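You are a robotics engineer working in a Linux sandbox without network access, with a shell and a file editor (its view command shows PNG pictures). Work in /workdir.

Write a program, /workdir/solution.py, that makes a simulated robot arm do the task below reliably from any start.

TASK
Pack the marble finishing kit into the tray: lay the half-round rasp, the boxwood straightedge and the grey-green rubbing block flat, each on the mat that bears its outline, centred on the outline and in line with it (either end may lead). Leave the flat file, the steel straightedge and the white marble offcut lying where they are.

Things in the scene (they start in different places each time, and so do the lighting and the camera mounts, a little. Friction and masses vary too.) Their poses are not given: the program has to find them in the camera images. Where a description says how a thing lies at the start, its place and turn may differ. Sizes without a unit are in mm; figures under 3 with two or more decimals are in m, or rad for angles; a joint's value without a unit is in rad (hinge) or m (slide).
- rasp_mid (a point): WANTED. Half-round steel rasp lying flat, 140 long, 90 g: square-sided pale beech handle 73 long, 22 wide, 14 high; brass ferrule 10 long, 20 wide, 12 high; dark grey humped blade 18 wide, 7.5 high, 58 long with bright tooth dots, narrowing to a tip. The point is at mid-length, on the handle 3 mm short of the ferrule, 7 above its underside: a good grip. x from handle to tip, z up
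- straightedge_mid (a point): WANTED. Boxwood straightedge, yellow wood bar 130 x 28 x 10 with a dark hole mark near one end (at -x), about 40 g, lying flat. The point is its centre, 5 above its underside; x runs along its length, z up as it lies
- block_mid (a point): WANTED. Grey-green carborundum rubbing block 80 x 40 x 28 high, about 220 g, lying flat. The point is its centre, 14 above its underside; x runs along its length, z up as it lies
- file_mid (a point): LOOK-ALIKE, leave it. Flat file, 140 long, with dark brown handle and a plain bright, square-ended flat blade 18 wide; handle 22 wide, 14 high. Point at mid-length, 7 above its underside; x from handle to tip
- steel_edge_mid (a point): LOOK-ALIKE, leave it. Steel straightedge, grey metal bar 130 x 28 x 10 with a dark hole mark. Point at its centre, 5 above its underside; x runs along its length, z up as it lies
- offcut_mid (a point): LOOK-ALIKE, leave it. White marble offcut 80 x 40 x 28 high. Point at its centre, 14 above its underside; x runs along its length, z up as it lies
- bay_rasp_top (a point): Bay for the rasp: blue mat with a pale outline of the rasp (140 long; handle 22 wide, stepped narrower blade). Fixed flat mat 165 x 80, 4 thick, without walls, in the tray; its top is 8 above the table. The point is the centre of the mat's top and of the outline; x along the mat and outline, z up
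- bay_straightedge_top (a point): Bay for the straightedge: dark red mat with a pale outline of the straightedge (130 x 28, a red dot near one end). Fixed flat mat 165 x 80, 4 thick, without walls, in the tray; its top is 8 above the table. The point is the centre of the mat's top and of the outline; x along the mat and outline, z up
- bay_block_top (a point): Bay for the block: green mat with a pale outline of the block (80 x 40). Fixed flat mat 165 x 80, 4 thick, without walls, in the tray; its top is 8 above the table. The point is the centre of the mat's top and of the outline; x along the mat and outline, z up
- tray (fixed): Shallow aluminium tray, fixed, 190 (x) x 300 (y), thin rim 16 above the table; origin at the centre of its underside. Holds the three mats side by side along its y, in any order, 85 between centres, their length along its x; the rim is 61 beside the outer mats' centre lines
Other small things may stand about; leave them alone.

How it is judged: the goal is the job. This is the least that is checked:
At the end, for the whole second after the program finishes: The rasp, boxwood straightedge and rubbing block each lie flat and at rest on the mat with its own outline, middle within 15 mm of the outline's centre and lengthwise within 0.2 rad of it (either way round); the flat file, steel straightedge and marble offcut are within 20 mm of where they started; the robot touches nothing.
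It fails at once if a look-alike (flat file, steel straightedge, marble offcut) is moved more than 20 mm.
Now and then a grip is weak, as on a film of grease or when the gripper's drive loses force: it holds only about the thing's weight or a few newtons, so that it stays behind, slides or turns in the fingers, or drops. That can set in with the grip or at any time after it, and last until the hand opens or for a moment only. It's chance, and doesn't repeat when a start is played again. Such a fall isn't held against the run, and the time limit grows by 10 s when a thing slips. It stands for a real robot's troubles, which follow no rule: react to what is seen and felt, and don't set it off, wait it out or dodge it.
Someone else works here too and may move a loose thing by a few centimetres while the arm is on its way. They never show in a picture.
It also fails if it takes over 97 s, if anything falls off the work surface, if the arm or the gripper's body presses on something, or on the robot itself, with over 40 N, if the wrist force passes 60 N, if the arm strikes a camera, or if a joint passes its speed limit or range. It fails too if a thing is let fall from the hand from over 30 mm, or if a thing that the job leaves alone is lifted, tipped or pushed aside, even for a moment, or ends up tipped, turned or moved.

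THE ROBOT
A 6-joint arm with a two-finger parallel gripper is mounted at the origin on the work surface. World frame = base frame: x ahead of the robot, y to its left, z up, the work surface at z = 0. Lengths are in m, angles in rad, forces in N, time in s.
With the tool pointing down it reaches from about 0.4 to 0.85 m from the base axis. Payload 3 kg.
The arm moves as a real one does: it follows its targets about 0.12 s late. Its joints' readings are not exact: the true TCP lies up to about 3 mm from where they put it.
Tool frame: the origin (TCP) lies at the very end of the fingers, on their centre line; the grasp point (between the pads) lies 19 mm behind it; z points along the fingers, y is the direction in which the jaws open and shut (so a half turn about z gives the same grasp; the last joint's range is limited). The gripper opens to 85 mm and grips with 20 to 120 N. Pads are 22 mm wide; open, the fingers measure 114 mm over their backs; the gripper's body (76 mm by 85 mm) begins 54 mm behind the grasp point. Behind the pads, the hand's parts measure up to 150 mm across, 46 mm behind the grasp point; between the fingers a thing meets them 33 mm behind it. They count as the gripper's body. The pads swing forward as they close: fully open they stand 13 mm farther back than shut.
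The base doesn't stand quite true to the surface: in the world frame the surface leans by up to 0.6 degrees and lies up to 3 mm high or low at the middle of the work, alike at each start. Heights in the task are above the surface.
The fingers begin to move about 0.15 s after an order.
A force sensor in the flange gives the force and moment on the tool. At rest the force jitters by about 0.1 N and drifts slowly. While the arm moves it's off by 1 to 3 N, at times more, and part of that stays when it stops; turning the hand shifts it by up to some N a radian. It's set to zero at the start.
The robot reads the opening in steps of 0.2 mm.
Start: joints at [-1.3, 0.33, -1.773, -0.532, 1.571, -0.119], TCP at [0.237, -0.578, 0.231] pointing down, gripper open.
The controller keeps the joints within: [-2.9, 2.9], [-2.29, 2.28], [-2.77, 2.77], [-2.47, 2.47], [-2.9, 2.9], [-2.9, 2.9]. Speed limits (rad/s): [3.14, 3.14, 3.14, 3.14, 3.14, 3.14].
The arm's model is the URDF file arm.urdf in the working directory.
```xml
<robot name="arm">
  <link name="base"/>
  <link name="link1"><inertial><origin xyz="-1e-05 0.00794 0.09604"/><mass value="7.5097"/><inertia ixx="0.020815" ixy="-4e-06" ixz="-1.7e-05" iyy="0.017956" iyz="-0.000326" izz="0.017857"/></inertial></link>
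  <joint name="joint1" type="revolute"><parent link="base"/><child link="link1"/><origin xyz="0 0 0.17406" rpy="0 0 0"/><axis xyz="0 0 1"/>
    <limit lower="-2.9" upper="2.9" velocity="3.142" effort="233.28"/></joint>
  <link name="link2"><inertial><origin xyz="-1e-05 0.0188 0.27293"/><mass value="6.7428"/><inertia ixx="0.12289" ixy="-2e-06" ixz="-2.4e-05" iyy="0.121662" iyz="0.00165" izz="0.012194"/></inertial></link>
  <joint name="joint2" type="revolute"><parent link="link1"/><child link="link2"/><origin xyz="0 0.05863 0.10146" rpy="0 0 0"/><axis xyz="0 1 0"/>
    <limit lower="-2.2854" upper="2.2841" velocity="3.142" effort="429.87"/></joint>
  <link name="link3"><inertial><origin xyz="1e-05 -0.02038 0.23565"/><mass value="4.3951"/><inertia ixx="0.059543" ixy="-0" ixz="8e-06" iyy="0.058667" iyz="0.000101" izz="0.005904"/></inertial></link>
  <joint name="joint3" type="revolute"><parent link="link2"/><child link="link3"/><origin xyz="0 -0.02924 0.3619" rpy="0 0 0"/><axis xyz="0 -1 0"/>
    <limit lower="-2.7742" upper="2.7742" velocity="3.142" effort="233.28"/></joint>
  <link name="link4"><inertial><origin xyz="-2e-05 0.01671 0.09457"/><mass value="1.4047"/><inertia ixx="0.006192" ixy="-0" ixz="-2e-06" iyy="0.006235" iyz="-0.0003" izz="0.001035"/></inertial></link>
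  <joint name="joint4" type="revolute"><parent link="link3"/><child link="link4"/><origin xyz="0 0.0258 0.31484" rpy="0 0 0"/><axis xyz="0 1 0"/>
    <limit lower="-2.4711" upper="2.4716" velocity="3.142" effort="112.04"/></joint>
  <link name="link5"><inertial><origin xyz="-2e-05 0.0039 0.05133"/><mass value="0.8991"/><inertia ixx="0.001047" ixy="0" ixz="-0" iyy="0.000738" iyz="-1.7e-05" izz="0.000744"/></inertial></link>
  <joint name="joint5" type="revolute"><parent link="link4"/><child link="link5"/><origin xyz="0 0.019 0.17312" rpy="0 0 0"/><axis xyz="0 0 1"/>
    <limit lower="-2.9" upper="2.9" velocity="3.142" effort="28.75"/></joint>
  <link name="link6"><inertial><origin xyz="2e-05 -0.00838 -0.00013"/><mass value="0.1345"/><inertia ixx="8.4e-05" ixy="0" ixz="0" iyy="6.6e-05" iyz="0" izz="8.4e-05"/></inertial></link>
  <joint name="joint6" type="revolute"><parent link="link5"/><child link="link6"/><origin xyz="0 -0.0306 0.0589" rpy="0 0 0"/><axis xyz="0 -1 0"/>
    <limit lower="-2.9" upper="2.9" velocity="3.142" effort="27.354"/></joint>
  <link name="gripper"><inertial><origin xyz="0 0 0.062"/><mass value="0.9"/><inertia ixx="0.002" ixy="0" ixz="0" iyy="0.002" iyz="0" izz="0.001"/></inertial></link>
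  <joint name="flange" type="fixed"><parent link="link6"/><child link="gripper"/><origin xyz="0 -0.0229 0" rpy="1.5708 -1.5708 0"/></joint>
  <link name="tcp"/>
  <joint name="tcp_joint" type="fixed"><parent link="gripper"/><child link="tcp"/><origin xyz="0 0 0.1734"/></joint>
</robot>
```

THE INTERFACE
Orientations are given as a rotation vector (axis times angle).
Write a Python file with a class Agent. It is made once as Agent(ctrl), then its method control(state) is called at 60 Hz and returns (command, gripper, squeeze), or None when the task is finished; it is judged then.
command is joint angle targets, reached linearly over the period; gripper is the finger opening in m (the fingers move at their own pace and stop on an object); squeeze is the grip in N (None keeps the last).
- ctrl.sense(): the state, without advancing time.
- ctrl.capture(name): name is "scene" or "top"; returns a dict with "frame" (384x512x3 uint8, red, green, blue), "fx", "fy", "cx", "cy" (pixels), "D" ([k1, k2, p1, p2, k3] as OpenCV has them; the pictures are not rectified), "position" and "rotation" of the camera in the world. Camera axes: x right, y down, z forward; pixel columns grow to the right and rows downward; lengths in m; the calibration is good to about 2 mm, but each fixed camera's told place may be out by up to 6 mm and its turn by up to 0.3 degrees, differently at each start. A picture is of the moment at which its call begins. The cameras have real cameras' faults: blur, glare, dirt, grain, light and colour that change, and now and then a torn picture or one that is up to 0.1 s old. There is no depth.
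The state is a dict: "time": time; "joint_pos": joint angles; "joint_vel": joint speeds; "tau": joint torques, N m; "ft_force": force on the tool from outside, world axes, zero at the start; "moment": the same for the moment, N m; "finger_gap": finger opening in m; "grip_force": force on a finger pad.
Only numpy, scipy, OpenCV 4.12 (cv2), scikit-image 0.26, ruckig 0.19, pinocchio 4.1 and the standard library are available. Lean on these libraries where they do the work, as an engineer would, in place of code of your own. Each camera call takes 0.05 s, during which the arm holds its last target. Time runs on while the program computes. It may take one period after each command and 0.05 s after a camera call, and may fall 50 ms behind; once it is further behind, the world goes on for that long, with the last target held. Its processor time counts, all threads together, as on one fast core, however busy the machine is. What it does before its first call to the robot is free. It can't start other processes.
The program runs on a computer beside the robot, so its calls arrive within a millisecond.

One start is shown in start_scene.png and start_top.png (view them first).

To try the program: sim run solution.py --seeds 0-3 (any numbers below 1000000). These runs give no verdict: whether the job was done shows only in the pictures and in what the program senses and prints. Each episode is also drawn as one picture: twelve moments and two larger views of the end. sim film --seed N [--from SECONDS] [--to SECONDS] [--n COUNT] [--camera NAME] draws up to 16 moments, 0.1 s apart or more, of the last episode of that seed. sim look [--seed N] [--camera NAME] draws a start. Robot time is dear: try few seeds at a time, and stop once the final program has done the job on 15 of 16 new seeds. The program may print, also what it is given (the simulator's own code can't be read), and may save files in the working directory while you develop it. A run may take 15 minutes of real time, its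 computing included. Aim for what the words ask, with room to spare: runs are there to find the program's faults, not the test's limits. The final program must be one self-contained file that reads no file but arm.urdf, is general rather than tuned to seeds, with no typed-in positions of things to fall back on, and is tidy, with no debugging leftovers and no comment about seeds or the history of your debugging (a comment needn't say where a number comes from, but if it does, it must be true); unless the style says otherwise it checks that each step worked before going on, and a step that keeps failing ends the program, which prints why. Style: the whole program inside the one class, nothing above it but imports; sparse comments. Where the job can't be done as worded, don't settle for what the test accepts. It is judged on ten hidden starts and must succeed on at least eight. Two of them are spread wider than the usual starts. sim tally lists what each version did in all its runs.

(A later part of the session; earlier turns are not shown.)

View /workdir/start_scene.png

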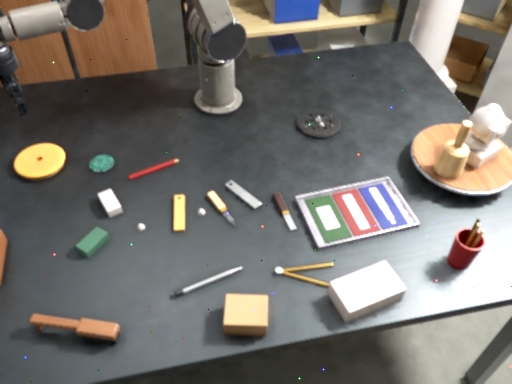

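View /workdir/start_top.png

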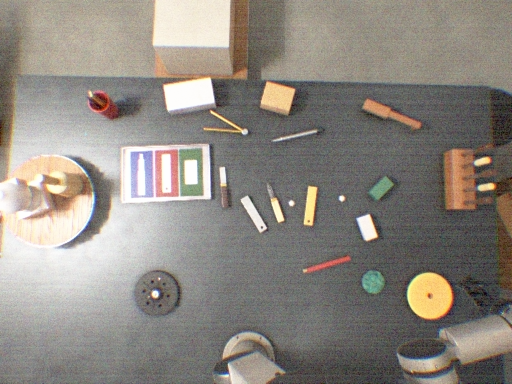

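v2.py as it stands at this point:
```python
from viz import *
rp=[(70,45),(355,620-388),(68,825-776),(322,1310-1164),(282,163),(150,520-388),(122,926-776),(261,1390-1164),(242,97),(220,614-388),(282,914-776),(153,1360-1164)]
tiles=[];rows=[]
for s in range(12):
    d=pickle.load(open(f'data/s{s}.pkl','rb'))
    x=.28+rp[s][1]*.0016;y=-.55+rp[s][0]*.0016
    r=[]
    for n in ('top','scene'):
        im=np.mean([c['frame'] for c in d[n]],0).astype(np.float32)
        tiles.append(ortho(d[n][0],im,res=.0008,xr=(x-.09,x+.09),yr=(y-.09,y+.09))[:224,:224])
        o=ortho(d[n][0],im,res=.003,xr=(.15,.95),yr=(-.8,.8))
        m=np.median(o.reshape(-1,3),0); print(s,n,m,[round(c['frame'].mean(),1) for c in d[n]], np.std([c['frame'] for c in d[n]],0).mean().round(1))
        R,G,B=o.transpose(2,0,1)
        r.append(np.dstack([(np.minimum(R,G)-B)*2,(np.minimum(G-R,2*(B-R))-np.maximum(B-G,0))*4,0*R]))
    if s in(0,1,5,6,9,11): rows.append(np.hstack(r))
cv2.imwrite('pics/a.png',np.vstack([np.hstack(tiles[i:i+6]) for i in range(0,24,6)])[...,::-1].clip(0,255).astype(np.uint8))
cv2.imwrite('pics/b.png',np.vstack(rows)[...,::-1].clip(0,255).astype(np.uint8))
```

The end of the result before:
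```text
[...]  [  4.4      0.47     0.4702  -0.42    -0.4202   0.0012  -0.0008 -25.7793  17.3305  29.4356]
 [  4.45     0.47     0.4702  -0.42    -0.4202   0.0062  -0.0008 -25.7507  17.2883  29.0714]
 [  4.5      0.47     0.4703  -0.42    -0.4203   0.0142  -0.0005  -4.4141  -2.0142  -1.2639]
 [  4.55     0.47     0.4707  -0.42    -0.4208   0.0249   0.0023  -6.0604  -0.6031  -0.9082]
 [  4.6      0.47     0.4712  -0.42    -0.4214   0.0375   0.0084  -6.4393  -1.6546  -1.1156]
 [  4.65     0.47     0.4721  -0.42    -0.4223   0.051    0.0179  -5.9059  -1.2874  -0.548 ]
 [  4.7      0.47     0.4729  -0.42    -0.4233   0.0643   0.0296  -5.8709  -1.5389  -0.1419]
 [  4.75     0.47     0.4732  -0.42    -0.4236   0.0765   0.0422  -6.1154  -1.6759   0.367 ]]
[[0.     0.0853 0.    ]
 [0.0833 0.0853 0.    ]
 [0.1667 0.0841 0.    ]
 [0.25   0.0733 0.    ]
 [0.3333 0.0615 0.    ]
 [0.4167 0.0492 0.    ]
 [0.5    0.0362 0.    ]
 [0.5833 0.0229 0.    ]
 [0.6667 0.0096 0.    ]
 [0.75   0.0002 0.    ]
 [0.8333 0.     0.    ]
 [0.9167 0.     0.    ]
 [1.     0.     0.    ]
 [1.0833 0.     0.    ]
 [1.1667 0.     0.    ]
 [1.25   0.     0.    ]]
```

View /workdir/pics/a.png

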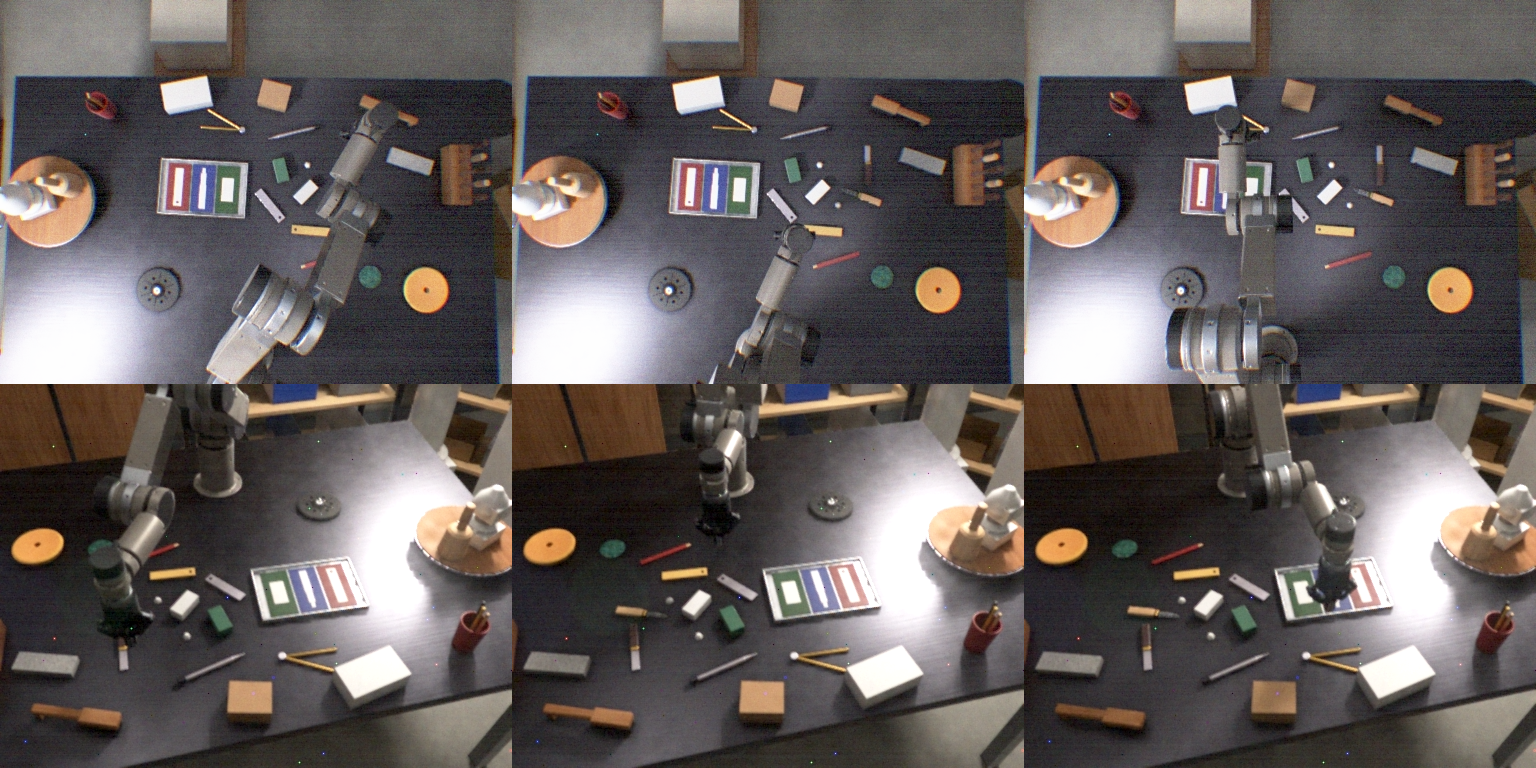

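```bash
cd /workdir; cat > solution.py <<'E'
from itertools import product
from types import SimpleNamespace

import cv2
import numpy as np
import pinocchio as pin
import ruckig
from scipy import ndimage, optimize, special
from scipy.spatial.transform import Rotation


class Agent:
    """Packs the marble finishing kit. Things have poses (x, y, yaw), the hand (x, y, z, yaw)."""

    class Failed(Exception):
        """A step did not work; the hand is left empty and clear of the table."""

    DT = 1 / 60
    CAMERAS = ("top", "scene")
    SIZE = {"straightedge": (0.130, 0.028, 0.010), "rasp": (0.140, 0.022, 0.014), "block": (0.080, 0.040, 0.028)}
    MAT = {"straightedge": "red", "rasp": "blue", "block": "green"}
    # The coloured part of each thing; for the rasp that is the handle and ferrule.
    SHAPE = {**SIZE, "rasp": (0.083, 0.022, 0.014), **dict.fromkeys(MAT.values(), (0.165, 0.080, 0.0))}
    OUTLINE = {"red": (0.130, 0.028), "blue": (0.140, 0.020), "green": (0.080, 0.040)}
    HANDLE_TO_MID = 0.0285
    TRAY = (0.190, 0.300)
    MAT_TOP = 0.008
    SURFACE = np.array([-0.0008, 0.006, 0.0022])  # z = a x + b y + c, measured by touch
    AREA = ((0.55, 0.0, 0.0), (0.80, 1.50))  # pose and size of the ground searched

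    HOVER = 0.050
    CARRY = 0.075
    CREEP = 0.006  # contact is stiff and the arm lags, so it must be met slowly
    TOUCH = 3.0
    SQUEEZE = 40.0
    FINGER = (0.022, 0.0145)
    MAX_FAILURES = 4
    TIME_LIMIT = 97.0
    CYCLE_TIME = 22.0

    def __init__(self, ctrl):
        cv2.setNumThreads(1)
        self.model = pin.buildModelFromUrdf("arm.urdf")
        self.data = self.model.createData()
        self.tcp = self.model.getFrameId("tcp")
        self.ctrl = ctrl
        self.state = ctrl.sense()
        self.q = np.array(self.state["joint_pos"], float)
        self.hand = self.forward(self.q)
        self.home = self.hand.copy()
        self.opening = 0.085
        self.cameras, self.bays, self.things = {}, {}, {}
        self.tray = self.clutter = None
        self.bias = np.zeros(2)  # where the cameras put a point, less where the arm does
        self.bias_cov = np.eye(2) * 0.004 ** 2
        self.job = self.run()

    def control(self, state):
        self.state = state
        try:
            next(self.job)
        except StopIteration:
            return None
        return self.q, self.opening, self.SQUEEZE

    # ---- the job

    def run(self):
        failures = dict.fromkeys([*self.SIZE, "survey"], 0)
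        placings = dict.fromkeys(self.SIZE, 0)
        while True:
            step = "survey"
            try:
                yield from self.park()
                self.survey()
                yield
                hurried = self.state["time"] > self.TIME_LIMIT - self.CYCLE_TIME
                todo = [n for n in self.SIZE if not self.is_packed(n, strict=placings[n] < 2 and not hurried)]
                if not todo:
                    print("Packed:", ", ".join(
                        "%s %.1f mm and %.2f rad off" % (n, *np.multiply(self.apart(p, self.bays[n]), (1000, 1)))
                        for n, p in self.things.items()))
                    return
                while todo:
                    grasps = {n: self.plan_grasp(n) for n in todo}
                    step = max(todo, key=lambda n: grasps[n].room + self.in_tray(self.things[n], 0.05))
                    if placings[step] >= self.MAX_FAILURES:
                        print(f"Giving up: the {step} does not stay on its outline")
                        return
                    yield from self.transfer(step, grasps[step])
                    placings[step] += 1
                    todo.remove(step)
            except self.Failed as why:
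                failures[step] += 1
                if failures[step] >= self.MAX_FAILURES:
                    print(f"Giving up on the {step}: {why}")
                    return
                print(f"{self.state['time']:.1f} s, {step}: {why}; looking again")

    def is_packed(self, name, strict):
        distance, angle = self.apart(self.things[name], self.bays[name])
        return distance < 0.007 and angle < 0.08 if strict else distance < 0.011 and angle < 0.14

    def transfer(self, name, grasp):
        start, goal, pick, place = self.plan_transfer(name, grasp.offset)
        tips = yield from self.pick(name, pick, grasp.opening)
        yield from self.place(name, place, tips)
        seen = self.glance(name, goal)
        self.things[name] = goal if seen is None else seen
        if seen is None or self.apart(seen, goal)[0] > 0.015:
            raise self.Failed("it is not seen on its outline")
        self.learn_bias(start, goal, seen)

    def pick(self, name, spot, opening):
        _, width, height = self.SIZE[name]
        thing = self.things[name]
        floor = self.surface(spot) + self.support(thing)
        self.opening = opening
        yield from self.travel(spot, max(floor + self.CARRY, min(self.hand[2], 0.11)))
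        yield from self.vertical(floor + self.HOVER)
        yield from self.wait(0.2)
        seen = self.glance(name, thing)
        if seen is None or np.any(self.apart(seen, thing) > np.array([0.006, 0.12])):
            raise self.Failed("it is no longer where it was seen")

        tips = max(0.003, height - 0.016)
        swing = self.swing(opening)
        yield from self.vertical(floor + height + 0.005 - swing, gentle=True)
        if (yield from self.creep(floor + tips - 0.0005 - swing)):
            touched = self.hand[2] + swing - floor
            if touched > height - 0.004:
                yield from self.vertical(floor + self.CARRY, gentle=True)
                raise self.Failed("a finger came down on something")
            tips = touched + 0.0015
        yield from self.vertical(floor + tips - self.swing(width), gentle=True)
        yield from self.fingers(0.0)
        if not self.holds(name):
            gap, force = self.state["finger_gap"], self.state["grip_force"]
            yield from self.release(opening, floor + self.CARRY)
            raise self.Failed(f"bad grip ({gap * 1000:.0f} mm, {force:.0f} N)")
        lost = yield from self.vertical(floor + self.CARRY, gentle=True, until=lambda: not self.holds(name))
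        if lost:
            yield from self.release(opening, floor + self.CARRY)
            raise self.Failed("it slipped out while being lifted")
        return tips

    def place(self, name, spot, tips):
        _, width, height = self.SIZE[name]
        floor = self.surface(spot) + self.MAT_TOP - self.swing(width)

        def lost():
            return not self.holds(name)

        # Creep from high enough for a thing that has slid down to the very fingertips.
        dropped = ((yield from self.travel(spot, floor + self.CARRY, until=lost))
                   or (yield from self.vertical(floor + height + 0.002, gentle=True, until=lost)))
        landed = not dropped and (yield from self.creep(floor + tips - 0.010, until=lost))
        dropped = dropped or lost()
        yield from self.release(width + 0.018, floor + self.CARRY)
        if dropped:
            raise self.Failed("it slipped out on the way")
        if not landed:
            raise self.Failed("the mat was not felt")
        yield from self.wait(0.2)

    def release(self, opening, z):
        yield from self.fingers(max(opening, self.state["finger_gap"] + 0.010))
        yield from self.vertical(max(z, self.hand[2]), gentle=True)

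    def holds(self, name):
        return abs(self.state["finger_gap"] - self.SIZE[name][1]) < 0.005

    def learn_bias(self, start, goal, seen):
        # The jaws centre a thing sideways, but lengthwise it keeps the error it was picked with.
        along, across = self.axes(goal)
        h = np.array([along - self.axes(start)[0], across])
        gain = self.bias_cov @ h.T @ np.linalg.inv(h @ self.bias_cov @ h.T + np.eye(2) * 0.0025 ** 2)
        self.bias += gain @ self.axes(goal) @ (seen - goal)[:2]
        self.bias_cov -= gain @ h @ self.bias_cov

    # ---- planning

    def plan_grasp(self, name):
        """Where along the thing to grip, and how far to open, for the most room round the fingers."""
        length, width, _ = self.SIZE[name]
        thing = self.things[name]
        others = [self.border(self.things[n], self.SIZE[n]) for n in self.SIZE if n != name]
        points = np.vstack([self.clutter, self.border(self.tray, self.TRAY), *others])
        u, v = self.axes(thing) @ (points - thing[:2]).T
        forward = 0.0 if name == "rasp" else length / 4
        grasps = []
        for offset, margin in product(np.arange(-8, 9) * 0.004, np.arange(0.005, 0.0151, 0.001)):
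            if -length / 4 <= offset <= forward:
                du = np.abs(u - offset) - self.FINGER[0] / 2
                dv = np.abs(v) - (width / 2 + margin + self.FINGER[1])
                outside = (np.hypot(du.clip(0), dv.clip(0)) + np.maximum(du, dv).clip(None, 0)).min()
                grasps.append(SimpleNamespace(offset=offset, opening=width + 2 * margin, room=min(outside, margin)))
        return max(grasps, key=lambda g: g.room + 2 * min(g.room, 0.009) - 0.4 * abs(g.offset))

    def plan_transfer(self, name, offset):
        """The thing's start and goal, and the hand's, choosing the ends that need the least turning."""
        start, bay = self.things[name], self.bays[name]
        options = []
        for flip, end in product(range(-1, 2), repeat=2):
            yaw = self.fold(start[2]) + flip * np.pi
            turn = self.fold(bay[2] - start[2]) + end * np.pi
            goal = np.r_[bay[:2], start[2] + turn]
            pick = np.r_[self.shifted(start, offset)[:2] - self.bias, yaw]
            place = np.r_[self.shifted(goal, offset)[:2] - self.bias, yaw + turn]
            options.append((abs(yaw - self.hand[3]) + 3 * abs(turn) + abs(yaw + turn), goal, pick, place))
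        for _, goal, pick, place in sorted(options, key=lambda o: o[0]):
            if self.reachable(pick) and self.reachable(place):
                return start, goal, pick, place
        raise self.Failed("it or its mat is out of reach")

    def reachable(self, spot):
        bearing = np.arctan2(spot[1], spot[0])
        for z in (0.0, 0.11):
            hand = np.r_[spot[:2], z, spot[2]]
            q = self.inverse(hand, np.array([bearing, 0.85, -1.9, -1.2, np.pi / 2, bearing - spot[2]]))
            if (np.abs(q) > self.model.upperPositionLimit - 0.04).any():
                return False
            if np.linalg.norm(self.forward(q)[:3] - hand[:3]) > 1e-4:
                return False
        return True

    # ---- motion

    def forward(self, q):
        pin.framesForwardKinematics(self.model, self.data, np.asarray(q, float))
        frame = self.data.oMf[self.tcp]
        return np.r_[frame.translation, np.arctan2(frame.rotation[1, 0], frame.rotation[0, 0])]

    def inverse(self, hand, q):
        goal = pin.SE3(pin.rpy.rpyToMatrix(np.pi, 0.0, hand[3]), hand[:3])
        for _ in range(30):
            pin.framesForwardKinematics(self.model, self.data, q)
            error = pin.log6(self.data.oMf[self.tcp].actInv(goal)).vector
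            if np.abs(error).max() < 1e-6:
                break
            jac = pin.computeFrameJacobian(self.model, self.data, q, self.tcp)
            q = q + np.linalg.solve(jac.T @ jac + 1e-6 * np.eye(6), jac.T @ error).clip(-0.3, 0.3)
        return q

    def move(self, goal, climb=0.3, gentle=False, until=None):
        """Moves in polar coordinates about the base. Brakes and returns True once until() holds."""
        plan, step, generator = ruckig.InputParameter(4), ruckig.OutputParameter(4), ruckig.Ruckig(4, self.DT)
        plan.current_position, plan.target_position = (
            [np.arctan2(p[1], p[0]), np.hypot(p[0], p[1]), p[2], p[3]] for p in (self.hand, goal))
        plan.max_velocity = [1.1, 0.35, climb, 1.5]
        plan.max_acceleration = [2.2, 1.2, 0.4 if gentle else 1.2, 4.0]
        plan.max_jerk = [12.0, 8.0, 3.0 if gentle else 8.0, 25.0]
        plan.synchronization = ruckig.Synchronization.Phase
        stopped, result = False, ruckig.Result.Working
        while result == ruckig.Result.Working:
            result = generator.update(plan, step)
            step.pass_to_input(plan)
            bearing, radius, z, yaw = step.new_position
            yield from self.aim([radius * np.cos(bearing), radius * np.sin(bearing), z, yaw])
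            if not stopped and until and until():
                stopped = True
                plan.control_interface = ruckig.ControlInterface.Velocity
        return stopped

    def aim(self, hand):
        self.hand = np.array(hand, float)
        self.q = self.inverse(self.hand, self.q)
        yield

    def travel(self, spot, z, until=None):
        return (yield from self.move([spot[0], spot[1], z, spot[2]], until=until))

    def vertical(self, z, **options):
        return (yield from self.move([*self.hand[:2], z, self.hand[3]], **options))

    def creep(self, z, until=lambda: False):
        """Sinks towards z. On contact it stays at the height of contact and returns True."""
        forces = []
        for _ in range(9):
            yield
            forces.append(self.state["ft_force"][2])
        lag = round(0.15 / self.DT)
        for _ in range(int(max(self.hand[2] - z, 0) / (self.CREEP * self.DT)) + lag):
            yield from self.aim([*self.hand[:2], max(z, self.hand[2] - self.CREEP * self.DT), self.hand[3]])
            forces.append(self.state["ft_force"][2])
            if forces[-1] - np.median(forces[-90:]) > self.TOUCH:
                yield from self.aim([*self.hand[:2], self.forward(self.state["joint_pos"])[2] + 0.0002, self.hand[3]])
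                return True
            if until():
                break
        return False

    def park(self):
        if np.linalg.norm(self.hand[:3] - self.home[:3]) > 0.01:
            yield from self.vertical(0.15)
            yield from self.move(self.home)
        yield from self.wait(0.2)

    def fingers(self, opening):
        self.opening = min(opening, 0.085)
        yield from self.wait(0.2)
        gaps = []
        while len(gaps) < 8 or (np.ptp(gaps[-8:]) > 0.0003 and len(gaps) < 90):
            gaps.append(self.state["finger_gap"])
            yield

    def wait(self, seconds):
        for _ in range(round(seconds / self.DT)):
            yield

    @staticmethod
    def swing(gap):
        """How far the fingertips stand behind the TCP at this opening."""
        return 0.0568 - np.sqrt(0.0571 ** 2 - (gap / 2 - 0.0059) ** 2)

    # ---- geometry

    @staticmethod
    def fold(angle):
        return (angle + np.pi / 2) % np.pi - np.pi / 2

    @staticmethod
    def axes(pose):
        c, s = np.cos(pose[2]), np.sin(pose[2])
        return np.array([[c, s], [-s, c]])

    @staticmethod
    def grid(size, res):
        return np.meshgrid(*(res * np.arange(-round(s / 2 / res), round(s / 2 / res) + 1) for s in size), indexing="ij")

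    def shifted(self, pose, along, across=0.0, turn=0.0):
        return np.r_[pose[:2] + np.array([along, across]) @ self.axes(pose), pose[2] + turn]

    def apart(self, a, b):
        return np.linalg.norm(a[:2] - b[:2]), abs(self.fold(a[2] - b[2]))

    def mean_pose(self, poses, weights=None):
        steps = np.array(poses) - poses[0]
        steps[:, 2] = self.fold(steps[:, 2])
        return poses[0] + np.average(steps, 0, weights)

    def within(self, points, pose, size, margin):
        return (np.abs((points - pose[:2]) @ self.axes(pose).T) < np.array(size[:2]) / 2 + margin).all(-1)

    def border(self, pose, size):
        corners = np.array([[1, 1], [1, -1], [-1, -1], [-1, 1]]) * size[:2] / 2
        return np.linspace(corners, np.roll(corners, 1, 0), 60).reshape(-1, 2) @ self.axes(pose) + pose[:2]

    def in_tray(self, pose, margin=0.0):
        return self.tray is not None and bool(self.within(pose[:2], self.tray, self.TRAY, margin))

    def surface(self, pose):
        return self.SURFACE @ [pose[0], pose[1], 1.0]

    def support(self, pose):
        return self.MAT_TOP if self.in_tray(pose) else 0.0

    # ---- pictures

    def look(self, name, count=3):
        """A rectified, white-balanced median of several pictures."""
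        shots = [self.ctrl.capture(name) for _ in range(count)]
        frames = np.array([s["frame"] for s in shots], np.float32)
        frames.sort(axis=0)
        image = frames[1:-1].mean(0)
        if name not in self.cameras:
            self.cameras[name] = self.make_camera(shots[0], image)
        camera = self.cameras[name]
        image = cv2.merge([cv2.remap(c, *m, cv2.INTER_LINEAR) for c, m in zip(cv2.split(image), camera.maps)])
        view = SimpleNamespace(camera=camera, image=image)
        ground = self.patch(view, self.AREA[0], (0.6, 1.0), 0.01, 0.0).reshape(-1, 3) + 1
        gain = np.median(ground.mean(1, keepdims=True) / ground, 0)
        view.image = np.minimum(image * gain, 255 * gain.min())
        return view

    def make_camera(self, shot, image):
        matrix = np.array([[shot["fx"], 0, shot["cx"]], [0, shot["fy"], shot["cy"]], [0, 0, 1]])

        def rectifier(zoom):
            return cv2.initUndistortRectifyMap(matrix * [zoom, zoom, 1], np.array(shot["D"], float), None,
                                               matrix, image.shape[1::-1], cv2.CV_32FC1)

        # The lens magnifies each colour differently; line red and blue up with green.
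        edges = cv2.split(cv2.GaussianBlur(image, (0, 0), 1.2) - cv2.GaussianBlur(image, (0, 0), 3))
        options = [rectifier(zoom) for zoom in np.linspace(0.991, 1.009, 13)]
        green = cv2.remap(edges[1], *rectifier(1.0), cv2.INTER_CUBIC)
        maps = [min(options, key=lambda m: np.abs(cv2.remap(e, *m, cv2.INTER_CUBIC) - green)[20:-20, 20:-20].sum())
                for e in edges]
        return SimpleNamespace(matrix=matrix, maps=maps, position=np.array(shot["position"], float),
                               rotation=Rotation.from_rotvec(shot["rotation"]).as_matrix())

    def homography(self, camera, height):
        """From (x, y) at a height above the surface to pixels."""
        plane = np.array([[1, 0, 0], [0, 1, 0], self.SURFACE + [0, 0, height]])
        plane[:, 2] -= camera.position
        return camera.matrix @ camera.rotation.T @ plane

    def patch(self, view, pose, size, res, height):
        """The picture as from straight above, on grid(size, res) about the pose."""
        rows, cols = (round(s / 2 / res) for s in size)
        along, across = self.axes(pose) * res
        place = np.vstack([np.c_[across, along, pose[:2] - rows * along - cols * across], [0, 0, 1]])
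        return cv2.warpPerspective(view.image, self.homography(view.camera, height) @ place,
                                   (2 * cols + 1, 2 * rows + 1), flags=cv2.INTER_LINEAR | cv2.WARP_INVERSE_MAP)

    def unhidden(self, view):
        """A view whose picture is 0 where the hand is in the way and 1 elsewhere."""
        mask = np.ones(view.image.shape[:2], np.float32)
        half = self.state["finger_gap"] / 2
        boxes = [((-0.045, 0.045), (-0.050, 0.050), (0.065, 0.300)), ((-0.025, 0.025), (-0.080, 0.080), (0.040, 0.120))]
        boxes += [((-0.017, 0.017), (s * (half - 0.005), s * (half + 0.025)), (-0.003, 0.060)) for s in (-1, 1)]
        camera = view.camera
        for box in boxes:
            corners = Rotation.from_euler("z", self.hand[3]).apply(list(product(*box)))
            pixels = (corners + self.hand[:3] + [*self.bias, 0] - camera.position) @ camera.rotation @ camera.matrix.T
            cv2.fillConvexPoly(mask, cv2.convexHull(np.rint(pixels[:, :2] / pixels[:, 2:]).astype(np.int32)), 0)
        return SimpleNamespace(camera=camera, image=mask)

    # ---- finding things

    @staticmethod
    def tint(image, kind):
        r, g, b = cv2.split(image)
        if kind == "red":
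            value = r - np.maximum(g, b) - np.abs(g - b)
        elif kind == "green":
            value = g - np.maximum(r, b)
        elif kind == "blue":
            value = b - np.maximum(r, g)
        elif kind == "block":
            value = np.minimum(np.minimum(g - r, 2 * (b - r)), 3 * (g - b))
        else:
            value = np.minimum(r - b, 2 * (g - b))
        return value.clip(0)

    def level(self, kind, pose):
        return self.MAT_TOP if kind in self.OUTLINE else self.support(pose) + self.SHAPE[kind][2] / 2

    def silhouette(self, kind, u, v, lean=(0.0, 0.0)):
        """Signed distances to the whole outline and to the top face, which parallax shifts by lean."""
        a, b = np.array(self.SHAPE[kind][:2]) / 2
        top = np.maximum(np.abs(u - lean[0]) - a, np.abs(v - lean[1]) - b)
        if kind in self.OUTLINE:
            c, d = np.array(self.OUTLINE[kind]) / 2
            return [np.maximum(top, np.minimum(c - np.abs(u), d - np.abs(v)))]
        p, q = np.abs(lean)
        slant = (np.abs(u * lean[1] - v * lean[0]) - a * q - b * p - 1e-9) / (np.hypot(p, q) + 1e-9)
        return [np.maximum(np.maximum(np.abs(u) - a - p, np.abs(v) - b - q), slant), top]

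    def fit(self, view, kind, pose, unhidden=None):
        """Refines the pose of a coloured shape. Returns it with the share of variance explained."""
        length, width, height = self.SHAPE[kind]
        size, res = (length + 0.05, width + 0.05), 0.002
        u, v = self.grid(size, res)
        for _ in range(2):
            level = self.level(kind, pose)
            eye = view.camera.position
            lean = self.axes(pose) @ (pose[:2] - eye[:2]) / (eye[2] - level) * height / 2
            distance = self.silhouette(kind, u, v, lean)[0]
            used = distance < 0.012
            if unhidden:
                used &= self.patch(unhidden, pose, size, res, level) > 0.9
                if used[distance < 0].mean() < 0.2:
                    return pose, 0.0
            tint = self.tint(self.patch(view, pose, size, res, level), kind)[used].astype(float)
            tint -= tint.mean()
            points = np.array([u[used], v[used]])

            def misfit(step):
                faces = special.expit(-np.array(self.silhouette(
                    kind, *self.axes(step) @ (points - step[:2, None]), lean)) / 0.0015)
                faces[:-1] -= faces[-1]
                faces -= faces.mean(1, keepdims=True)
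                shades = np.linalg.solve(faces @ faces.T + 1e-6 * np.eye(len(faces)), faces @ tint).clip(0)
                return tint - shades.clip(0.5 * shades[-1], 1.2 * shades[-1]) @ faces

            best = optimize.least_squares(misfit, np.zeros(3), x_scale=[0.004, 0.004, 0.08], ftol=1e-3, max_nfev=8)
            pose = self.shifted(pose, *best.x)
        return pose, (tint.var() - best.fun.var()) / (tint.var() + 4.0)

    def search(self, view, kind, count):
        """The most likely poses of a shape in one view, with their scores."""
        res = 0.004
        x, y = self.grid(self.AREA[1], res)
        x += self.AREA[0][0]
        tint = self.tint(self.patch(view, *self.AREA, res, 0.010), kind)
        tint /= cv2.dilate(cv2.blur(tint, (3, 3)), np.ones((9, 9))) + 12
        points = np.array(self.grid([self.SHAPE[kind][0] + 0.04] * 2, res))
        yaws = np.arange(18) * np.pi / 18
        responses = []
        for yaw in yaws:
            distance = self.silhouette(kind, *np.tensordot(self.axes((0, 0, yaw)), points, 1))[0]
            inner, ring = distance < 0, (distance > 0.003) & (distance < 0.015)
            responses.append(cv2.filter2D(tint, -1, np.float32(inner / inner.sum() - 1.3 * ring / ring.sum())))
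        responses = np.array(responses)
        best = responses.max(0)
        peaks = np.argwhere((best == cv2.dilate(best, np.ones((11, 11)))) & (best > 0.15) & (np.hypot(x, y) < 0.9))
        peaks = sorted(peaks, key=lambda p: -best[p[0], p[1]])[:count]
        return [self.fit(view, kind, np.array([x[i, j], y[i, j], yaws[responses[:, i, j].argmax()]])) for i, j in peaks]

    def locate(self, views, kind, taken=None):
        """The pose and score of a shape in each view, for the candidate the views favour together."""
        found = [self.search(view, kind, 1 if kind in self.OUTLINE else 4) for view in views]
        options = []
        for pose, score in sum(found, []):
            if score < 0.6 or (taken and taken(pose)):
                continue
            fits = []
            for view, candidates in zip(views, found):
                near = [c for c in candidates if self.apart(c[0], pose)[0] < 0.03]
                other = max(near, key=lambda c: c[1]) if near else self.fit(view, kind, pose)
                distance, angle = self.apart(other[0], pose)
                fits.append(other if distance < 0.035 and angle < 0.3 else (pose, 0.0))
            options.append(SimpleNamespace(poses=[f[0] for f in fits], scores=np.array([max(f[1], 0) for f in fits])))
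        best = max(options, key=lambda o: o.scores.max() + 0.3 * o.scores.min(), default=None)
        if best is None or best.scores.max() < 0.7:
            raise self.Failed(f"cannot find the {kind}" + " mat" * (kind in self.OUTLINE))
        best.pose = self.mean_pose(best.poses, (best.scores / np.maximum(1 - best.scores, 0.12)) ** 2)
        return best

    def locate_things(self, views):
        found = {name: self.locate(views, name) for name in ("straightedge", "block")}
        found["rasp"] = self.locate(views, "rasp", lambda pose: self.within(
            pose[:2], found["straightedge"].pose, self.SIZE["straightedge"], 0.0)
            and self.apart(pose, found["straightedge"].pose)[1] < 0.3)
        return found

    def register(self, views):
        """Nudges both cameras, as little as will do, until they agree; then locates the tray."""
        found = {**{mat: self.locate(views, mat) for mat in self.OUTLINE}, **self.locate_things(views)}
        marks = [(self.level(kind, f.pose), f.poses) for kind, f in found.items() if f.scores.min() > 0.75]
        told = [view.camera for view in views]

        def nudged(steps):
            return [SimpleNamespace(matrix=c.matrix, maps=c.maps, position=c.position + 0.003 * s[:3],
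                                    rotation=Rotation.from_rotvec(0.0025 * s[3:]).as_matrix() @ c.rotation)
                    for c, s in zip(told, steps.reshape(2, 6))]

        def remapped(pose, level, old, new):
            point = np.linalg.solve(self.homography(new, level), self.homography(old, level) @ [*pose[:2], 1])
            return np.r_[point[:2] / point[2], pose[2]]

        def misfit(steps):
            cameras = nudged(steps)
            gaps = [np.subtract(*map(remapped, poses, [level] * 2, told, cameras))[:2] for level, poses in marks]
            return np.r_[steps, np.ravel(gaps) / 0.001]

        cameras = nudged(optimize.least_squares(misfit, np.zeros(12)).x)
        for kind, f in found.items():
            poses = list(map(remapped, f.poses, [self.level(kind, f.pose)] * 2, told, cameras))
            f.poses, f.pose = poses, self.mean_pose(poses, (f.scores / np.maximum(1 - f.scores, 0.12)) ** 2)

        mats = np.array([found[mat].pose for mat in self.MAT.values()])
        tray = self.mean_pose(mats)
        slots = np.argsort(np.argsort(mats[:, :2] @ self.axes(tray)[1])) - 1
        row = slots @ mats[:, :2]
        tray[2] += self.fold(np.arctan2(-row[0], row[1]) - tray[2]) / 2
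        bays = [self.shifted(tray, 0.0, 0.085 * slot) for slot in slots]
        if max(self.apart(bay, mat)[0] for bay, mat in zip(bays, mats)) > 0.008:
            raise self.Failed("the mats are not seen in a row")
        self.tray, self.bays = tray, dict(zip(self.MAT, bays))
        for name, view, camera in zip(self.CAMERAS, views, cameras):
            self.cameras[name] = view.camera = camera
        return found

    def blade_evidence(self, view, handle):
        """How clearly a narrow grey strip carries on beyond the front end of the handle."""
        strip = self.patch(view, self.shifted(handle, 0.064), (0.032, 0.036), 0.002, self.support(handle) + 0.005)
        middle, left, right = strip[:, 7:12].mean(1), strip[:, :2].mean(1), strip[:, -2:].mean(1)
        contrast = np.linalg.norm(middle - np.median([middle, left, right], 0), axis=1)
        if self.in_tray(handle):
            contrast *= (np.ptp(middle, axis=1) < 50) & (middle.mean(1) < 0.9 * view.image.max())
        return np.median(contrast)

    def survey(self):
        views = [self.look(name, 5) for name in self.CAMERAS]
        found = self.locate_things(views) if self.bays else self.register(views)
        self.things = {name: found[name].pose for name in self.SIZE}
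        handle = max((self.things["rasp"] + [0, 0, turn] for turn in (0, np.pi)),
                     key=lambda pose: sum(self.blade_evidence(view, pose) for view in views))
        self.things["rasp"] = self.shifted(handle, self.HANDLE_TO_MID)
        self.clutter = self.find_clutter(views)

    def find_clutter(self, views):
        """Points of the table taken by anything but the kit and the tray."""
        res = 0.002
        masks = []
        for view in views:
            image = cv2.GaussianBlur(self.patch(view, *self.AREA, res, 0.008), (0, 0), 1)
            table = cv2.medianBlur(np.uint8(image[::3, ::3]), 31)
            change = image - cv2.resize(table, image.shape[1::-1])
            grey = change.mean(2, keepdims=True)
            strength = grey[..., 0].clip(0) + 2.5 * np.linalg.norm(change - grey, axis=2)
            masks.append((strength > 24) & (strength > 0.45 * cv2.dilate(strength, np.ones((7, 7)))))
        taken = (masks[0] & ndimage.binary_dilation(masks[1], iterations=2))
        taken = ndimage.binary_opening(taken)
        points = np.dstack(self.grid(self.AREA[1], res))[taken] + self.AREA[0][:2]
        known = self.within(points, self.tray, self.TRAY, 0.008)
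        for name, pose in self.things.items():
            known |= self.within(points, pose, self.SIZE[name], 0.009)
        return points[~known]

    def glance(self, name, expected):
        """The pose of a thing under the hand, or None if it is not near where it is expected."""
        view = self.look("scene")
        reach = self.HANDLE_TO_MID if name == "rasp" else 0.0
        pose, score = self.fit(view, name, self.shifted(expected, -reach), self.unhidden(view))
        return self.shifted(pose, reach) if score > 0.6 else None
E
cat > off.py <<'E'
import pickle,sys,time,numpy as np,cv2
from solution import Agent
np.set_printoptions(suppress=True,precision=3,linewidth=200)
class C:
    def __init__(s,d): s.d=d; s.i=0
    def sense(s): return s.d['state']
    def capture(s,n): s.i+=1; return s.d[n][s.i%5]
class A(Agent):
    def register(s,v): s.v=v; s.f=super().register(v); return s.f
    def search(s,v,k,c):
        r=super().search(v,k,c)
        if c>1: s.sc.append((k[:5],[round(float(x[1]),2) for x in r]))
        return r
tiles=[]
for f in sys.argv[1:]:
    a=A(C(pickle.load(open(f,'rb')))); a.sc=[]; t=time.process_time(); a.survey(); t=time.process_time()-t
    print(f,round(t,2),a.sc)
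    print('   ',' '.join(f"{k[:3]}{x.scores.round(2)}{((x.poses[0]-x.poses[1])[:2]*1000).round(1)}{a.fold(x.poses[0][2]-x.poses[1][2]):.2f}" for k,x in a.f.items()))
    h=a.shifted(a.things['rasp'],-a.HANDLE_TO_MID)
    print('    blade',np.array([[a.blade_evidence(v,h+[0,0,t]) for v in a.v] for t in (0,np.pi)]).round().tolist(), [(n[:3],np.round(np.array(list(vars(a.plan_grasp(n)).values()))*1000).tolist()) for n in a.SIZE])
    im=a.patch(a.v[0],(.55,0,0),(.56,1.0),.0015,.008).astype(np.uint8).copy()
    px=lambda p:np.rint(((p-[.55,0])/.0015+[187,333])[...,::-1]).astype(np.int32)
    for p in px(a.clutter): cv2.circle(im,tuple(map(int,p)),0,(255,0,255))
    for n,p in a.things.items():
        cv2.polylines(im,[px(a.border(p,a.SIZE[n])),px(a.border(a.bays[n],a.SIZE[n]))],True,(0,0,0)); g=a.plan_grasp(n)
        cv2.polylines(im,[px(a.border(a.shifted(p,g.offset),(.022,g.opening+.029)))],True,(0,255,255)); a.plan_transfer(n,g.offset)
    tiles.append(im)
while len(tiles)%3: tiles.append(tiles[0]*0)
cv2.imwrite('pics/a.png',np.vstack([np.hstack(tiles[i:i+3]) for i in range(0,len(tiles),3)])[...,::-1])
E
OMP_NUM_THREADS=1 python3 off.py data/s{0..11}.pkl
```

View /workdir/pics/a.png

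```text
data/s0.pkl 1.88 [('strai', [0.94, 0.53, 0.34, 0.46]), ('strai', [0.94, 0.61, 0.54, 0.44]), ('block', [0.84]), ('block', [0.89]), ('rasp', [0.95, 0.62, 0.65, 0.46]), ('rasp', [0.95, 0.69, 0.35, 0.7])]
    red[0.85 0.91][-0.5  0.8]0.00 blu[0.83 0.89][-0.6 -0.7]0.00 gre[0.63 0.78][ 0.1 -1. ]0.02 str[0.94 0.94][2.6 0.1]-0.00 blo[0.84 0.89][-0.7 -1.2]-0.01 ras[0.95 0.95][-0.5  1. ]-0.01
    blade [[50.0, 116.0], [0.0, 0.0]] [('str', [-20.0, 58.0, 15.0]), ('ras', [0.0, 52.0, 15.0]), ('blo', [0.0, 70.0, 15.0])]
data/s1.pkl 1.89 [('strai', [0.39, 0.37, 0.39, 0.32]), ('strai', [0.85, 0.41, 0.46, 0.8]), ('block', [0.55, 0.69]), ('block', [0.61, 0.92]), ('rasp', [0.64, 0.35, 0.37, 0.45]), ('rasp', [0.28, 0.81, 0.41, 0.62])]
    red[0.85 0.91][-0.1 -0.5]0.01 blu[0.8  0.88][-0.4  0.7]0.00 gre[0.8  0.79][ 0.3 -0. ]0.00 str[0.37 0.85][-3.4 -1.3]-0.02 blo[0.69 0.92][-0.5 -1.5]0.01 ras[0.37 0.81][-6.1  4.5]-0.05
    blade [[53.0, 89.0], [0.0, 0.0]] [('str', [0.0, 58.0, 15.0]), ('ras', [0.0, 52.0, 15.0]), ('blo', [0.0, 70.0, 15.0])]
data/s2.pkl 1.84 [('strai', [0.9, 0.57, 0.7, 0.54]), ('strai', [0.65, 0.85, 0.87, 0.56]), ('block', [0.54]), ('block', [0.89]), ('rasp', [0.96, 0.59, 0.47, 0.55]), ('rasp', [0.92, 0.33, 0.6, 0.45])]
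    red[0.91 0.85][-0.2  0.5]-0.00 blu[0.87 0.85][-0.1 -0.4]0.00 gre[0.79 0.85][-0.4  0.5]0.00 str[0.9  0.85][ 1.3 -0.7]0.01 blo[0.54 0.89][-2.   3.6]-0.18 ras[0.96 0.92][-0.4 -0.1]-0.01
    blade [[71.0, 121.0], [0.0, 2.0]] [('str', [0.0, 58.0, 15.0]), ('ras', [0.0, 52.0, 15.0]), ('blo', [0.0, 70.0, 15.0])]
data/s3.pkl 1.76 [('strai', [0.95, 0.55, 0.34, 0.4]), ('strai', [0.95, 0.72, 0.66, 0.49]), ('block', [0.76, 0.55]), ('block', [0.93, 0.44]), ('rasp', [0.93, 0.63, 0.64, 0.35]), ('rasp', [0.88, 0.45, 0.58, 0.55])]
    red[0.95 0.89][-0.2  1.4]-0.00 blu[0.83 0.85][-0.1 -0.7]0.01 gre[0.74 0.82][-1.  2.]-0.01 str[0.95 0.95][0.8 0.5]-0.00 blo[0.76 0.93][-1.3 -1.7]-0.05 ras[0.93 0.88][0.8 0.4]-0.01
    blade [[78.0, 168.0], [1.0, 20.0]] [('str', [0.0, 56.0, 14.0]), ('ras', [0.0, 52.0, 15.0]), ('blo', [0.0, 62.0, 11.0])]
data/s4.pkl 1.43 [('strai', [0.94, 0.52, 0.37, 0.18]), ('strai', [0.45, 0.62, 0.45, 0.28]), ('block', [0.91, 0.56]), ('block', [0.82, 0.43]), ('rasp', [0.98, 0.58, 0.56, 0.37]), ('rasp', [0.37, 0.74, 0.44, 0.45])]
    red[0.86 0.81][0.4 0. ]-0.00 blu[0.85 0.83][-0.6 -0.5]-0.00 gre[0.59 0.79][-0.7 -0.3]-0.01 str[0.94 0.6 ][-1.5  1.3]-0.02 blo[0.91 0.82][0.3 0.5]-0.01 ras[0.98 0.74][1.5 3.4]-0.05
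    blade [[82.0, 154.0], [5.0, 11.0]] [('str', [0.0, 58.0, 15.0]), ('ras', [0.0, 52.0, 15.0]), ('blo', [0.0, 70.0, 15.0])]
data/s5.pkl 1.66 [('strai', [0.62, 0.71, 0.48, 0.56]), ('strai', [0.8, 0.65, 0.55, 0.59]), ('block', [0.76, 0.57]), ('block', [0.89, 0.41, 0.14]), ('rasp', [0.87, 0.42, 0.42, 0.59]), ('rasp', [0.95, 0.64, 0.41, 0.49])]
    red[0.8  0.88][-1.3  1.6]-0.01 blu[0.75 0.87][-0.1  0.5]0.00 gre[0.78 0.84][-0.1 -0.8]0.00 str[0.62 0.8 ][-0.2  1. ]-0.01 blo[0.76 0.89][ 1.3 -2.5]-0.02 ras[0.87 0.95][0.  1.7]-0.00
    blade [[77.0, 103.0], [19.0, 4.0]] [('str', [0.0, 58.0, 15.0]), ('ras', [0.0, 52.0, 15.0]), ('blo', [0.0, 56.0, 8.0])]
data/s6.pkl 1.45 [('strai', [0.96, 0.53, 0.52, 0.74]), ('strai', [0.96, 0.54, 0.36, 0.51]), ('block', [0.82, 0.55]), ('block', [0.89, 0.44]), ('rasp', [0.96, 0.63, 0.61, 0.44]), ('rasp', [0.96, 0.25, 0.44, 0.42])]
    red[0.92 0.8 ][-0.6  0.4]-0.00 blu[0.9  0.86][-0.2 -0.2]0.00 gre[0.83 0.79][-0.4  0.6]0.00 str[0.96 0.96][1.4 0.6]0.00 blo[0.82 0.89][ 1.1 -1.4]-0.04 ras[0.96 0.96][-1.4 -0.2]0.01
    blade [[73.0, 90.0], [3.0, 1.0]] [('str', [0.0, 58.0, 15.0]), ('ras', [0.0, 40.0, 8.0]), ('blo', [0.0, 70.0, 15.0])]
data/s7.pkl 1.56 [('strai', [0.97, 0.54, 0.77, 0.32]), ('strai', [0.96, 0.65, 0.55, 0.41]), ('block', [0.81, 0.55]), ('block', [0.87, 0.63]), ('rasp', [0.98, 0.67, 0.66, 0.46]), ('rasp', [0.96, 0.71, 0.66, 0.63])]
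    red[0.95 0.9 ][-0.5  0.7]0.01 blu[0.84 0.85][ 0.2 -1. ]0.02 gre[0.78 0.84][-0.9  0.7]0.01 str[0.97 0.96][0.3 0.8]0.01 blo[0.81 0.87][ 1.2 -1.9]0.01 ras[0.98 0.96][-0.2  0.7]0.00
    blade [[73.0, 107.0], [1.0, 1.0]] [('str', [0.0, 58.0, 15.0]), ('ras', [0.0, 52.0, 15.0]), ('blo', [0.0, 70.0, 15.0])]
data/s8.pkl 1.57 [('strai', [0.94, 0.53, 0.52, 0.33]), ('strai', [0.74, 0.74, 0.44, 0.5]), ('block', [0.68, 0.53]), ('block', [0.41, 0.9]), ('rasp', [0.98, 0.62, 0.62, 0.41]), ('rasp', [0.32, 0.62, 0.41, 0.88])]
    red[0.93 0.86][-0.4  0.7]0.01 blu[0.88 0.86][-0.6 -0.7]0.00 gre[0.74 0.81][-1.1  0.2]0.01 str[0.94 0.74][ 2.6 -2.1]-0.01 blo[0.68 0.9 ][-0.9  1.4]0.01 ras[0.98 0.88][ 0.8 -0. ]0.01
    blade [[78.0, 166.0], [1.0, 1.0]] [('str', [0.0, 58.0, 15.0]), ('ras', [0.0, 46.0, 12.0]), ('blo', [0.0, 70.0, 15.0])]
data/s9.pkl 1.84 [('strai', [0.68, 0.53, 0.39, 0.42]), ('strai', [0.6, 0.85, 0.28, 0.21]), ('block', [0.56, 0.68]), ('block', [0.63, 0.89]), ('rasp', [0.7, 0.41, 0.38, 0.38]), ('rasp', [0.95, 0.49, 0.41, 0.38])]
    red[0.81 0.87][ 0.1 -0.2]-0.01 blu[0.84 0.87][-0.   0.2]0.00 gre[0.72 0.85][ 0.8 -1.1]-0.02 str[0.68 0.85][-1.7 -2.4]0.00 blo[0.68 0.89][-2.5  2.7]0.04 ras[0.7  0.95][ 2.  -0.7]-0.00
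    blade [[125.0, 120.0], [4.0, 0.0]] [('str', [0.0, 58.0, 15.0]), ('ras', [0.0, 52.0, 15.0]), ('blo', [0.0, 70.0, 15.0])]
data/s10.pkl 1.74 [('strai', [0.93, 0.55, 0.38, 0.43]), ('strai', [0.94, 0.59, 0.44, 0.47]), ('block', [0.79, 0.55]), ('block', [0.45, 0.91]), ('rasp', [0.8, 0.4, 0.56, 0.39]), ('rasp', [0.91, 0.33, 0.43, 0.46])]
    red[0.88 0.92][-0.4 -0.2]0.00 blu[0.87 0.88][-0.6 -0.2]0.00 gre[0.76 0.84][-1.   1.3]-0.01 str[0.93 0.94][0.3 0.8]-0.00 blo[0.79 0.91][-2.9 -2.4]-0.04 ras[0.8  0.91][4.4 0.4]0.01
    blade [[99.0, 102.0], [1.0, 1.0]] [('str', [0.0, 58.0, 15.0]), ('ras', [0.0, 52.0, 15.0]), ('blo', [0.0, 70.0, 15.0])]
data/s11.pkl 1.37 [('strai', [0.46, 0.42, 0.43, 0.51]), ('strai', [0.51, 0.53, 0.83, 0.45]), ('block', [0.86, 0.67, 0.5, 0.26]), ('block', [0.91, 0.61]), ('rasp', [0.49, 0.42, 0.63, 0.51]), ('rasp', [0.63, 0.87, 0.35, 0.44])]
    red[0.86 0.9 ][-0.2  0.8]0.00 blu[0.71 0.87][-1.4 -1. ]0.00 gre[0.75 0.87][-0.7  0.5]-0.00 str[0.2  0.83][  7.1 -11. ]-0.08 blo[0.86 0.91][ 0.2 -0.8]-0.06 ras[0.51 0.87][-0.4  3. ]-0.00
    blade [[64.0, 116.0], [1.0, 2.0]] [('str', [0.0, 38.0, 5.0]), ('ras', [0.0, 52.0, 15.0]), ('blo', [0.0, 70.0, 15.0])]
```

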